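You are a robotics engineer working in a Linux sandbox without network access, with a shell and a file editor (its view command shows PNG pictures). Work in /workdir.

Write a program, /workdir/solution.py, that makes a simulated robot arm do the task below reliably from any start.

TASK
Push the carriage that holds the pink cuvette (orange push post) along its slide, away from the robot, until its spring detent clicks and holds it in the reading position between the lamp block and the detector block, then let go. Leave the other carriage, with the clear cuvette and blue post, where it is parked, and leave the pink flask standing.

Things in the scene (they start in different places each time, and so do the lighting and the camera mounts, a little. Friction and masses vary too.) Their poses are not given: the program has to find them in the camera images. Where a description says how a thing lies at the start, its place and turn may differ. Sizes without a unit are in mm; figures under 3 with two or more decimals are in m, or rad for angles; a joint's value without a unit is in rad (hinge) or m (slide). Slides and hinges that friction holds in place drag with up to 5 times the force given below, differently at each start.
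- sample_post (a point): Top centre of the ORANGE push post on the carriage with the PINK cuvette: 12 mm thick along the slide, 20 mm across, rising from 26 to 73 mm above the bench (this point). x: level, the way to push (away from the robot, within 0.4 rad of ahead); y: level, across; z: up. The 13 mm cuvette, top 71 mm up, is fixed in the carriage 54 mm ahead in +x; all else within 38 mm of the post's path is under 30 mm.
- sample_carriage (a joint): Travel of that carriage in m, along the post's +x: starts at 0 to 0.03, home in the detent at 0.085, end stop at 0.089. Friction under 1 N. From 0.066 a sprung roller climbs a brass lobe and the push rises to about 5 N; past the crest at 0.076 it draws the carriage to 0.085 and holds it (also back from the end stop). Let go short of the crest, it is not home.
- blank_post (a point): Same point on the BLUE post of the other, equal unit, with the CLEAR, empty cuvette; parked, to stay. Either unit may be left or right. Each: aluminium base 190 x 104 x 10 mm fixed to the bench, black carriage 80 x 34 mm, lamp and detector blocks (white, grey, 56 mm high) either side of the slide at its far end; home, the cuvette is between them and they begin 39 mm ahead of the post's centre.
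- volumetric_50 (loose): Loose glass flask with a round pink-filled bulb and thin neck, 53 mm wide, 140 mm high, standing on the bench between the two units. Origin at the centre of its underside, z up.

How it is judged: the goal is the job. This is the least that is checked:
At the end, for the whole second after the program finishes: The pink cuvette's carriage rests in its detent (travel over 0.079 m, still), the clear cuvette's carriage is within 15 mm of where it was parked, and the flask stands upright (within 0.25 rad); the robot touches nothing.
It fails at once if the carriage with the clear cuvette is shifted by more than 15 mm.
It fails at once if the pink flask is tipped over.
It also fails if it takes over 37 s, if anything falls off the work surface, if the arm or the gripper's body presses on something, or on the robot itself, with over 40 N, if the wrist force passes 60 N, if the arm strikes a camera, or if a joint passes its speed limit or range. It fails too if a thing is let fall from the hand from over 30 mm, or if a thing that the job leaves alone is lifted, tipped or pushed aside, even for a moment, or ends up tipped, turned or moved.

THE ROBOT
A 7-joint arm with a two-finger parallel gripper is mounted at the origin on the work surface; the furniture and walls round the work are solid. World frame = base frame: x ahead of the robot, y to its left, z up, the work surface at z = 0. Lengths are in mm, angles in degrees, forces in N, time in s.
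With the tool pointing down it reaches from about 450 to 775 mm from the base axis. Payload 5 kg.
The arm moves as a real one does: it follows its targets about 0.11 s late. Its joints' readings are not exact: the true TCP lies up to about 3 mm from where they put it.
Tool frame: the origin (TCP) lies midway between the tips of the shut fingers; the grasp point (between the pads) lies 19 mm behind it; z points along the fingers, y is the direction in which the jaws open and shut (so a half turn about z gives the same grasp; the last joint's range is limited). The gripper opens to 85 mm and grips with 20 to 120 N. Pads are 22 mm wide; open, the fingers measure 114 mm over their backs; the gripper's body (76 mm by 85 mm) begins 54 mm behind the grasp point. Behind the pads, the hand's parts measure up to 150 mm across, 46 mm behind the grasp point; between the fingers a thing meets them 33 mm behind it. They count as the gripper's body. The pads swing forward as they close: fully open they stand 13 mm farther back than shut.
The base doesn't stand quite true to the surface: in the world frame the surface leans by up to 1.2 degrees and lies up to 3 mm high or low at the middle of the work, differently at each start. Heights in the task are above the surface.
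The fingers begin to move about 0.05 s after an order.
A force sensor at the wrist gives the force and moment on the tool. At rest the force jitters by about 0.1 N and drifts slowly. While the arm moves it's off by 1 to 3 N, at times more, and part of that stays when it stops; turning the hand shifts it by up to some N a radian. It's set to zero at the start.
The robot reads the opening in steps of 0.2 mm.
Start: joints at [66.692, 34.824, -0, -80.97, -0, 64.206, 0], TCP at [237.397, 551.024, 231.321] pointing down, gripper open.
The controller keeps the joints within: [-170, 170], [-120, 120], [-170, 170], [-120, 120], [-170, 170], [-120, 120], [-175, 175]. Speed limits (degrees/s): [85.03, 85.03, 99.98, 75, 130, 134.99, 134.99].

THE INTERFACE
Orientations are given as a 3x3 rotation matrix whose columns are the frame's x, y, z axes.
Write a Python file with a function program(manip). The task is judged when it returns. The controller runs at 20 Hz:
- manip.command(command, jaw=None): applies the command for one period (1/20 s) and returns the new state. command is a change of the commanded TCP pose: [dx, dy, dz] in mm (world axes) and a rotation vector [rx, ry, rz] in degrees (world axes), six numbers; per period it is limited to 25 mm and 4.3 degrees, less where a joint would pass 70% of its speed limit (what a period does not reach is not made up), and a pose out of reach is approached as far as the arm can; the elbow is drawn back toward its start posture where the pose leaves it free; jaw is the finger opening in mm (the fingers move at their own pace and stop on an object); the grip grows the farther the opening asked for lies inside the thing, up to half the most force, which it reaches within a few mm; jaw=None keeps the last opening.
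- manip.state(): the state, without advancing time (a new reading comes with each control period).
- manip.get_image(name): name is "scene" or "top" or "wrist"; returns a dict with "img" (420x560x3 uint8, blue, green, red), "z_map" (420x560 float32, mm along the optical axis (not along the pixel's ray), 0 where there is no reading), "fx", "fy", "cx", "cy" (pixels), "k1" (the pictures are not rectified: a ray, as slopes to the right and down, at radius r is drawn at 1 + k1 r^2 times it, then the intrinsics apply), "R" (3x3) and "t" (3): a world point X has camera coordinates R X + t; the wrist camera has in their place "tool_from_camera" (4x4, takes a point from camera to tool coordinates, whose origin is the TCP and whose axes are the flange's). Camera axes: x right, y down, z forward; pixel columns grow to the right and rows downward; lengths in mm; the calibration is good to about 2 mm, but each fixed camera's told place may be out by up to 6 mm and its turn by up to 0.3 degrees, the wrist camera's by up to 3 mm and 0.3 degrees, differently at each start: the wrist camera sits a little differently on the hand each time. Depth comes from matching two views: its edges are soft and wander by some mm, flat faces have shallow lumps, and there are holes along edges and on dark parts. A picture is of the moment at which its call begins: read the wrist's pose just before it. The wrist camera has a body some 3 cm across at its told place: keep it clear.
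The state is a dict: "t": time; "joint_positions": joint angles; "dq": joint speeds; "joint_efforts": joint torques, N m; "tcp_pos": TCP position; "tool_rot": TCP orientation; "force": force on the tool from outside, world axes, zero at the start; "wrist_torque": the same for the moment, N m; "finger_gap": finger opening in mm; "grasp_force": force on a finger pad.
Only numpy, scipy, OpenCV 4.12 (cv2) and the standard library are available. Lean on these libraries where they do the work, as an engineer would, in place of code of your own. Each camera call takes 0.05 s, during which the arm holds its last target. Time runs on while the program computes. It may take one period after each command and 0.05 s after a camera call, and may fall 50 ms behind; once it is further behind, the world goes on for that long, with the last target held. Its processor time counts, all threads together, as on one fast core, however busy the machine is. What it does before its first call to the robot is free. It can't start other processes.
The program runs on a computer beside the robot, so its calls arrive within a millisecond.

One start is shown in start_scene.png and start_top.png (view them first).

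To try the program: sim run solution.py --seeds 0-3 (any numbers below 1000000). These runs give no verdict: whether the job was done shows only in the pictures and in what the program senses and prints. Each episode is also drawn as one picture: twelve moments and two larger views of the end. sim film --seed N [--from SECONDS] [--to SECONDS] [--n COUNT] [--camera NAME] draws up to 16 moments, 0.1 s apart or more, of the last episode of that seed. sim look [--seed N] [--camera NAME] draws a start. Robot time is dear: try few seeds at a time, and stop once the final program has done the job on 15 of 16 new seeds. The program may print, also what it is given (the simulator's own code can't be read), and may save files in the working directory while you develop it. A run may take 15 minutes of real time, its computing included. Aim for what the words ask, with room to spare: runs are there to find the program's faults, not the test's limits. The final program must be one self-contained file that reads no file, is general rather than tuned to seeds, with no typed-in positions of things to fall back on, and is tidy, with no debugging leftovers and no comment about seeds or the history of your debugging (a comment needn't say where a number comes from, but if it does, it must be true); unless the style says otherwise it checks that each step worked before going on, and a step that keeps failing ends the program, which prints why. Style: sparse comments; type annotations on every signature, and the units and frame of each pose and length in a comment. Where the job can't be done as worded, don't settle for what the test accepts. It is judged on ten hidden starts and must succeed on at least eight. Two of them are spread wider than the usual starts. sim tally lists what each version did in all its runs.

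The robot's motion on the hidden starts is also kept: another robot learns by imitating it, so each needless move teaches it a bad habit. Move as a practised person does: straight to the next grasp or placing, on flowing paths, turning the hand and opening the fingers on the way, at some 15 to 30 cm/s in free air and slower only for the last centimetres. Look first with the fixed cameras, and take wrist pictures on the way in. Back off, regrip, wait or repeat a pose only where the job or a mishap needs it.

View /workdir/start_scene.png

View /workdir/start_top.png

```bash
cd /workdir; ls -la; sim --help; sim run --help; sim look --help; nproc; python3 -V
```

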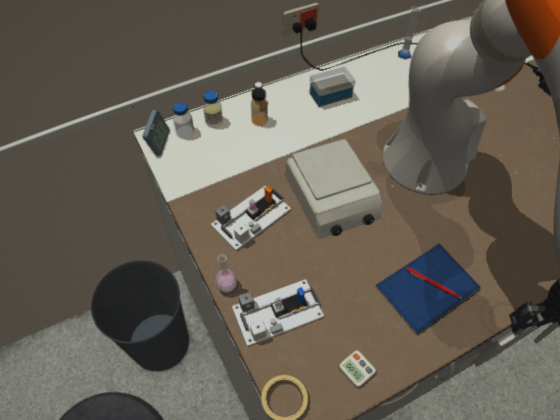

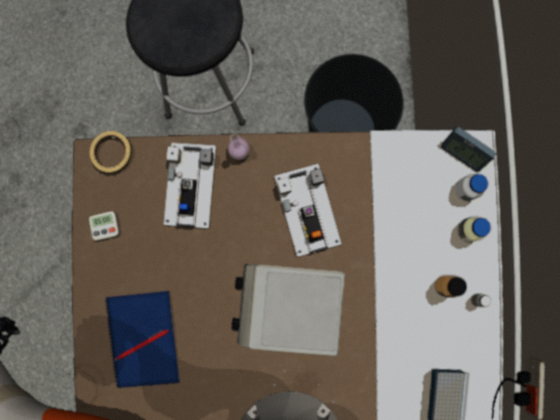

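```text
total 652
drwxr-xr-x  3 agent agent   4096 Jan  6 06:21 .
drwxr-xr-x 23 root  root    4096 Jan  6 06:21 ..
drwxr-xr-x  2 agent agent   4096 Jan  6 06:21 pics
-rw-r--r--  1 agent agent 326404 Jan  1  1970 start_scene.png
-rw-r--r--  1 agent agent 326202 Jan  1  1970 start_top.png
usage: sim [-h] {run,look,film,tally} ...

positional arguments:
  {run,look,film,tally}

options:
  -h, --help            show this help message and exit
usage: sim run [-h] [--seeds SEEDS] [--film] program

positional arguments:
  program

options:
  -h, --help     show this help message and exit
  --seeds SEEDS
  --film
usage: sim look [-h] [--seed SEED] [--camera CAMERA]

options:
  -h, --help       show this help message and exit
  --seed SEED
  --camera CAMERA
4
Python 3.13.15
```

```bash
cd /workdir; mkdir -p data; cat > grab.py <<'E'
import pickle, time, os
def program(manip):
    d={n:manip.get_image(n) for n in ("top","scene","wrist")}
    d["state"]=manip.state()
    k=len(os.listdir("data"))
    pickle.dump(d,open(f"data/g{k}_{int(time.time()*1000)%100000}.pkl","wb"))
    print(d["state"])
    for n in ("top","scene","wrist"):
        print(n,{k:v for k,v in d[n].items() if k not in("img","z_map")})
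E
sim run grab.py --seeds 0-5 | head -120; ls data pics
```

```text
seed 0: ran (1.45 s)
  peaks (forces smoothed over 0.04 s; joint_speed as a share of its limit): {'wrist_N': 0.04, 'joint_speed': 0.0}
  printed:
    {'t': 0.15, 'joint_positions': array([ 6.66932354e+01,  3.48245094e+01, -1.06397241e-04, -8.09696876e+01,
           -8.85227731e-04,  6.42055866e+01,  2.04890127e-04]), 'dq': array([-0.11168725,  0.04077847, -0.06522373, -0.00999528, -0.00425107,
           -0.09541593, -0.08691557]), 'joint_efforts': array([-2.89277866e-01, -5.84239586e+01, -5.73601344e-01,  2.37394274e+01,
           -6.24777751e-01,  1.79473907e-02,  4.86114668e-03]), 'tcp_pos': array([237.39457052, 551.03175037, 231.32413555]), 'tool_rot': array([[ 3.95652445e-01,  9.18400317e-01,  1.52437954e-05],
           [ 9.18400317e-01, -3.95652445e-01, -2.45485094e-06],
           [ 3.77670905e-06,  1.49711743e-05, -1.00000000e+00]]), 'force': array([-0.02212679,  0.04588373, -0.01044836]), 'wrist_torque': array([ 0.00574376,  0.00331401, -0.00071881]), 'grasp_force': 0.0, 'finger_gap': 85.32}
    top {'fx': 624.5715625789411, 'fy': 624.5715625789411, 'cx': 281.0380900579271, 'cy': 213.50035964934358, 'k1': -0.2681266262124357, 'R': array([[ 0.00267072, -0.99995245, -0.00937939],
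           [-0.99613919, -0.00183728, -0.08776863],
           [ 0.08774722,  0.00957758, -0.99609673]]), 't': array([  10.06960026,  525.76623773, 1344.4814102 ])}
    scene {'fx': 483.3529283363771, 'fy': 483.3529283363771, 'cx': 264.292253151897, 'cy': 214.66877027296667, 'k1': -0.10824350187413231, 'R': array([[-0.88316794,  0.46903888, -0.00411365],
           [ 0.38801548,  0.72562261, -0.56825683],
           [-0.26354958, -0.50346237, -0.82284097]]), 't': array([ 438.74977894, -134.92334932, 1366.00660846])}
    wrist {'fx': 426.0264610808153, 'fy': 426.0264610808153, 'cx': 282.2453845961454, 'cy': 209.66890096945951, 'k1': -0.01491801217561987, 'tool_from_camera': array([[-2.86297661e-04, -9.64849931e-01, -2.62801311e-01,
             6.78983812e+01],
           [ 9.99999953e-01, -2.47640090e-04, -1.80220274e-04,
            -5.81401956e+00],
           [ 1.08805379e-04, -2.62801350e-01,  9.64849956e-01,
            -1.43225515e+02],
           [ 0.00000000e+00,  0.00000000e+00,  0.00000000e+00,
             1.00000000e+00]])}
seed 1: ran (1.45 s)
  peaks (forces smoothed over 0.04 s; joint_speed as a share of its limit): {'wrist_N': 0.04, 'joint_speed': 0.0}
  printed:
    {'t': 0.15, 'joint_positions': array([ 6.66916993e+01,  3.48230693e+01,  1.65157351e-04, -8.09704800e+01,
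           -3.55680182e-04,  6.42061665e+01,  1.71178260e-05]), 'dq': array([ 0.03830446, -0.18634437, -0.06361844, -0.00305842,  0.10084553,
            0.0497936 ,  0.05668497]), 'joint_efforts': array([-8.71383566e-01, -5.78057350e+01, -8.64147853e-01,  2.39870627e+01,
           -6.81077269e-01,  7.07890623e-03,  1.49977866e-02]), 'tcp_pos': array([237.40208147, 551.02160644, 231.33423469]), 'tool_rot': array([[ 3.95674178e-01,  9.18390954e-01,  5.58372571e-06],
           [ 9.18390954e-01, -3.95674178e-01,  2.99440250e-06],
           [ 4.95936824e-06,  3.94323543e-06, -1.00000000e+00]]), 'force': array([ 0.0341287 ,  0.00379126, -0.0018297 ]), 'wrist_torque': array([-0.00308353,  0.00013369, -0.00364382]), 'grasp_force': 0.0, 'finger_gap': 85.32}
    top {'fx': 624.5715625789411, 'fy': 624.5715625789411, 'cx': 281.0380900579271, 'cy': 213.50035964934358, 'k1': -0.2681266262124357, 'R': array([[-0.01917974, -0.99979287,  0.00680862],
           [-0.99871048,  0.01883792, -0.04714358],
           [ 0.04700556, -0.00770404, -0.99886492]]), 't': array([   3.21253757,  492.26999423, 1357.93950053])}
    scene {'fx': 483.3529283363771, 'fy': 483.3529283363771, 'cx': 264.292253151897, 'cy': 214.66877027296667, 'k1': -0.10824350187413231, 'R': array([[-0.90547948,  0.42415376,  0.01415957],
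           [ 0.34244048,  0.74993295, -0.56598153],
           [-0.25068192, -0.50763585, -0.82429632]]), 't': array([ 480.31296763, -156.70220318, 1373.47210872])}
    wrist {'fx': 426.0264610808153, 'fy': 426.0264610808153, 'cx': 282.2453845961454, 'cy': 209.66890096945951, 'k1': -0.01491801217561987, 'tool_from_camera': array([[-2.86297661e-04, -9.64849931e-01, -2.62801311e-01,
             6.78981577e+01],
           [ 9.99999953e-01, -2.47640090e-04, -1.80220274e-04,
            -5.81206723e+00],
           [ 1.08805379e-04, -2.62801350e-01,  9.64849956e-01,
            -1.43223952e+02],
           [ 0.00000000e+00,  0.00000000e+00,  0.00000000e+00,
             1.00000000e+00]])}
seed 2: ran (1.45 s)
  peaks (forces smoothed over 0.04 s; joint_speed as a share of its limit): {'wrist_N': 0.04, 'joint_speed': 0.0}
  printed:
    {'t': 0.15, 'joint_positions': array([ 6.66934407e+01,  3.48235192e+01,  1.03668085e-03, -8.09713365e+01,
            2.72787599e-04,  6.42053297e+01,  1.21683544e-03]), 'dq': array([-0.20951814,  0.15338177,  0.07817748,  0.09576647, -0.1163518 ,
            0.0623666 , -0.23055445]), 'joint_efforts': array([-1.46586821e-01, -5.85675005e+01, -5.18552370e-01,  2.36721683e+01,
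           -6.59472449e-01,  5.95026988e-02, -6.80589025e-03]), 'tcp_pos': array([237.37324231, 551.02998602, 231.3241402 ]), 'tool_rot': array([[ 3.95658412e-01,  9.18397747e-01, -1.47059465e-05],
           [ 9.18397747e-01, -3.95658412e-01,  2.81294400e-06],
           [-3.23513002e-06, -1.46188731e-05, -1.00000000e+00]]), 'force': array([-0.03393571,  0.03074814,  0.00196685]), 'wrist_torque': array([ 0.00269327, -0.00130895, -0.00463293]), 'grasp_force': 0.0, 'finger_gap': 85.32}
    top {'fx': 624.5715625789411, 'fy': 624.5715625789411, 'cx': 281.0380900579271, 'cy': 213.50035964934358, 'k1': -0.2681266262124357, 'R': array([[-0.02932713, -0.99938362, -0.01929484],
           [-0.99562873,  0.0309185 , -0.08813333],
           [ 0.08867557,  0.0166258 , -0.9959218 ]]), 't': array([  14.32018175,  509.31613259, 1366.28200861])}
    scene {'fx': 483.3529283363771, 'fy': 483.3529283363771, 'cx': 264.292253151897, 'cy': 214.66877027296667, 'k1': -0.10824350187413231, 'R': array([[-0.90508874,  0.42515247,  0.00772937],
           [ 0.35053882,  0.75628977, -0.55240232],
           [-0.24070085, -0.49726368, -0.8335418 ]]), 't': array([ 462.72564526, -129.40337572, 1358.31596641])}
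    wrist {'fx': 426.0264610808153, 'fy': 426.0264610808153, 'cx': 282.2453845961454, 'cy': 209.66890096945951, 'k1': -0.01491801217561987, 'tool_from_camera': array([[-2.86297661e-04, -9.64849931e-01, -2.62801311e-01,
             6.79014766e+01],
           [ 9.99999953e-01, -2.47640090e-04, -1.80220274e-04,
            -5.81554287e+00],
           [ 1.08805379e-04, -2.62801350e-01,  9.64849956e-01,
            -1.43219374e+02],
           [ 0.00000000e+00,  0.00000000e+00,  0.00000000e+00,
             1.00000000e+00]])}
seed 3: ran (1.45 s)
  peaks (forces smoothed over 0.04 s; joint_speed as a share of its limit): {'wrist_N': 0.03, 'joint_speed': 0.0}
  printed:
    {'t': 0.15, 'joint_positions': array([ 6.66936742e+01,  3.48263926e+01,  4.58842132e-04, -8.09716139e+01,
           -1.85153470e-04,  6.42042749e+01, -1.48758402e-04]), 'dq': array([-0.09516652, -0.02262977,  0.06950521,  0.06013267,  0.13485085,
            0.06505143,  0.0681706 ]), 'joint_efforts': array([ 9.12273905e-01, -5.85378033e+01, -8.72092509e-03,  2.36887622e+01,
           -5.87638765e-01,  2.07449490e-02, -2.35920654e-02]), 'tcp_pos': array([237.3769382 , 551.02487152, 231.2923075 ]), 'tool_rot': array([[ 3.95637189e-01,  9.18406889e-01, -1.72818559e-05],
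           [ 9.18406889e-01, -3.95637189e-01, -3.59108243e-05],
           [-3.98180933e-05, -1.66411795e-06, -9.99999999e-01]]), 'force': array([ 0.00167941, -0.01380267, -0.059961  ]), 'wrist_torque': array([-0.00237012,  0.00171726, -0.00221528]), 'grasp_force': 0.0, 'finger_gap': 85.32}
    top {'fx': 624.5715625789411, 'fy': 624.5715625789411, 'cx': 281.0380900579271, 'cy': 213.50035964934358, 'k1': -0.2681266262124357, 'R': array([[-0.01237062, -0.99987924, -0.00940616],
           [-0.99576961,  0.01317524, -0.0909357 ],
           [ 0.09104865,  0.00824143, -0.99581234]]), 't': array([   4.70963212,  504.39216773, 1356.98221926])}
    scene {'fx': 483.3529283363771, 'fy': 483.3529283363771, 'cx': 264.292253151897, 'cy': 214.66877027296667, 'k1': -0.10824350187413231, 'R': array([[-0.90152244,  0.43270113, -0.00519778],
           [ 0.36275264,  0.74912829, -0.55427188],
           [-0.23594027, -0.50157405, -0.83231945]]), 't': array([ 453.54046266, -143.94936661, 1366.09124527])}
    wrist {'fx': 426.0264610808153, 'fy': 426.0264610808153, 'cx': 282.2453845961454, 'cy': 209.66890096945951, 'k1': -0.01491801217561987, 'tool_from_camera': array([[-2.86297661e-04, -9.64849931e-01, -2.62801311e-01,
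             6.78989762e+01],
           [ 9.99999953e-01, -2.47640090e-04, -1.80220274e-04,
            -5.81483467e+00],
           [ 1.08805379e-04, -2.62801350e-01,  9.64849956e-01,
            -1.43224907e+02],
           [ 0.00000000e+00,  0.00000000e+00,  0.00000000e+00,
             1.00000000e+00]])}
seed 4: ran (1.45 s)
  peaks (forces smoothed over 0.04 s; joint_speed as a share of its limit): {'wrist_N': 0.03, 'joint_speed': 0.0}
  printed:
    {'t': 0.15, 'joint_positions': array([ 6.66922812e+01,  3.48241746e+01,  1.45074960e-03, -8.09686302e+01,
           -1.19417601e-03,  6.42041733e+01, -2.55504835e-04]), 'dq': array([ 0.06720758, -0.01335935,  0.14303205, -0.07328145, -0.04307948,
            0.1938653 , -0.05113883]), 'joint_efforts': array([-5.61864762e-01, -5.78208388e+01, -7.17484312e-01,  2.39899756e+01,
           -6.59184873e-01, -4.49949910e-03, -9.41603998e-03]), 'tcp_pos': array([237.39763168, 551.04880603, 231.3342887 ]), 'tool_rot': array([[ 3.95637716e-01,  9.18406662e-01,  2.48223048e-05],
           [ 9.18406661e-01, -3.95637717e-01,  4.67354878e-05],
           [ 5.27428234e-05,  4.30664843e-06, -9.99999999e-01]]), 'force': array([ 0.04313001, -0.03115938,  0.06987892]), 'wrist_torque': array([-0.00249496, -0.00210959, -0.0025765 ]), 'grasp_force': 0.0, 'finger_gap': 85.32}
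    top {'fx': 624.5715625789411, 'fy': 624.5715625789411, 'cx': 281.0380900579271, 'cy': 213.50035964934358, 'k1': -0.2681266262124357, 'R': array([[-0.03277913, -0.99941574,  0.00967987],
           [-0.99638087,  0.03191656, -0.07878131],
           [ 0.07842634, -0.01222722, -0.99684493]]), 't': array([   6.48140067,  530.29655422, 1341.35207837])}
    scene {'fx': 483.3529283363771, 'fy': 483.3529283363771, 'cx': 264.292253151897, 'cy': 214.66877027296667, 'k1': -0.10824350187413231, 'R': array([[-0.90925831,  0.41597261,  0.01470061],
           [ 0.33302039,  0.74821533, -0.57382161],
           [-0.2496933 , -0.51685646, -0.81884837]]), 't': array([ 476.21416308, -127.04657222, 1393.93036151])}
    wrist {'fx': 426.0264610808153, 'fy': 426.0264610808153, 'cx': 282.2453845961454, 'cy': 209.66890096945951, 'k1': -0.01491801217561987, 'tool_from_camera': array([[-2.86297661e-04, -9.64849931e-01, -2.62801311e-01,
             6.78971211e+01],
           [ 9.99999953e-01, -2.47640090e-04, -1.80220274e-04,
            -5.80989266e+00],
           [ 1.08805379e-04, -2.62801350e-01,  9.64849956e-01,
            -1.43224179e+02],
           [ 0.00000000e+00,  0.00000000e+00,  0.00000000e+00,
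             1.00000000e+00]])}
seed 5: ran (1.45 s)
  peaks (forces smoothed over 0.04 s; joint_speed as a share of its limit): {'wrist_N': 0.03, 'joint_speed': 0.0}
  printed:
    {'t': 0.15, 'joint_positions': array([ 6.66928120e+01,  3.48252583e+01, -3.95646691e-04, -8.09701993e+01,
            1.74924387e-03,  6.42062175e+01, -1.01623452e-03]), 'dq': array([ 0.05993008, -0.17640285,  0.0342846 ,  0.10150403, -0.12730903,
data:
g0_15657.pkl
g1_15916.pkl
g2_16033.pkl
g3_16492.pkl
g4_30977.pkl
g5_31959.pkl

pics:
```

```bash
cd /workdir; cat > v.py <<'E'
import pickle,glob,cv2,numpy as np
fs=sorted(glob.glob("data/g*.pkl"))
D=[pickle.load(open(f,'rb')) for f in fs]
for n in ("top","scene"):
    im=[d[n]["img"] for d in D]
    cv2.imwrite(f"m_{n}.png",np.vstack([np.hstack(im[:3]),np.hstack(im[3:6])]))
def cloud(c):
    v,u=np.mgrid[:420,:560]
    xd=(u-c['cx'])/c['fx'];yd=(v-c['cy'])/c['fy'];x,y=xd,yd
    for i in range(20):
        s=1+c['k1']*(x*x+y*y);x,y=xd/s,yd/s
    z=c['z_map'];P=np.dstack([x*z,y*z,z])
    return (P-c['t'])@c['R']
rows=[]
for d in D[:3]:
    c=d['top'];P=cloud(c)
    h=cv2.applyColorMap(np.clip((P[...,2]+10)*2.5,0,255).astype(np.uint8),cv2.COLORMAP_TURBO);h[c['z_map']==0]=0
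    rows.append(np.hstack([cv2.resize(a[110:290,130:400],None,fx=3,fy=3,interpolation=cv2.INTER_NEAREST) for a in (c['img'],h)]))
cv2.imwrite("m_d.png",np.vstack(rows))
cv2.imwrite("m_w.png",D[0]['wrist']['img'])
E
python3 v.py
```

View /workdir/m_top.png

View /workdir/m_scene.png

View /workdir/m_d.png

View /workdir/m_w.png

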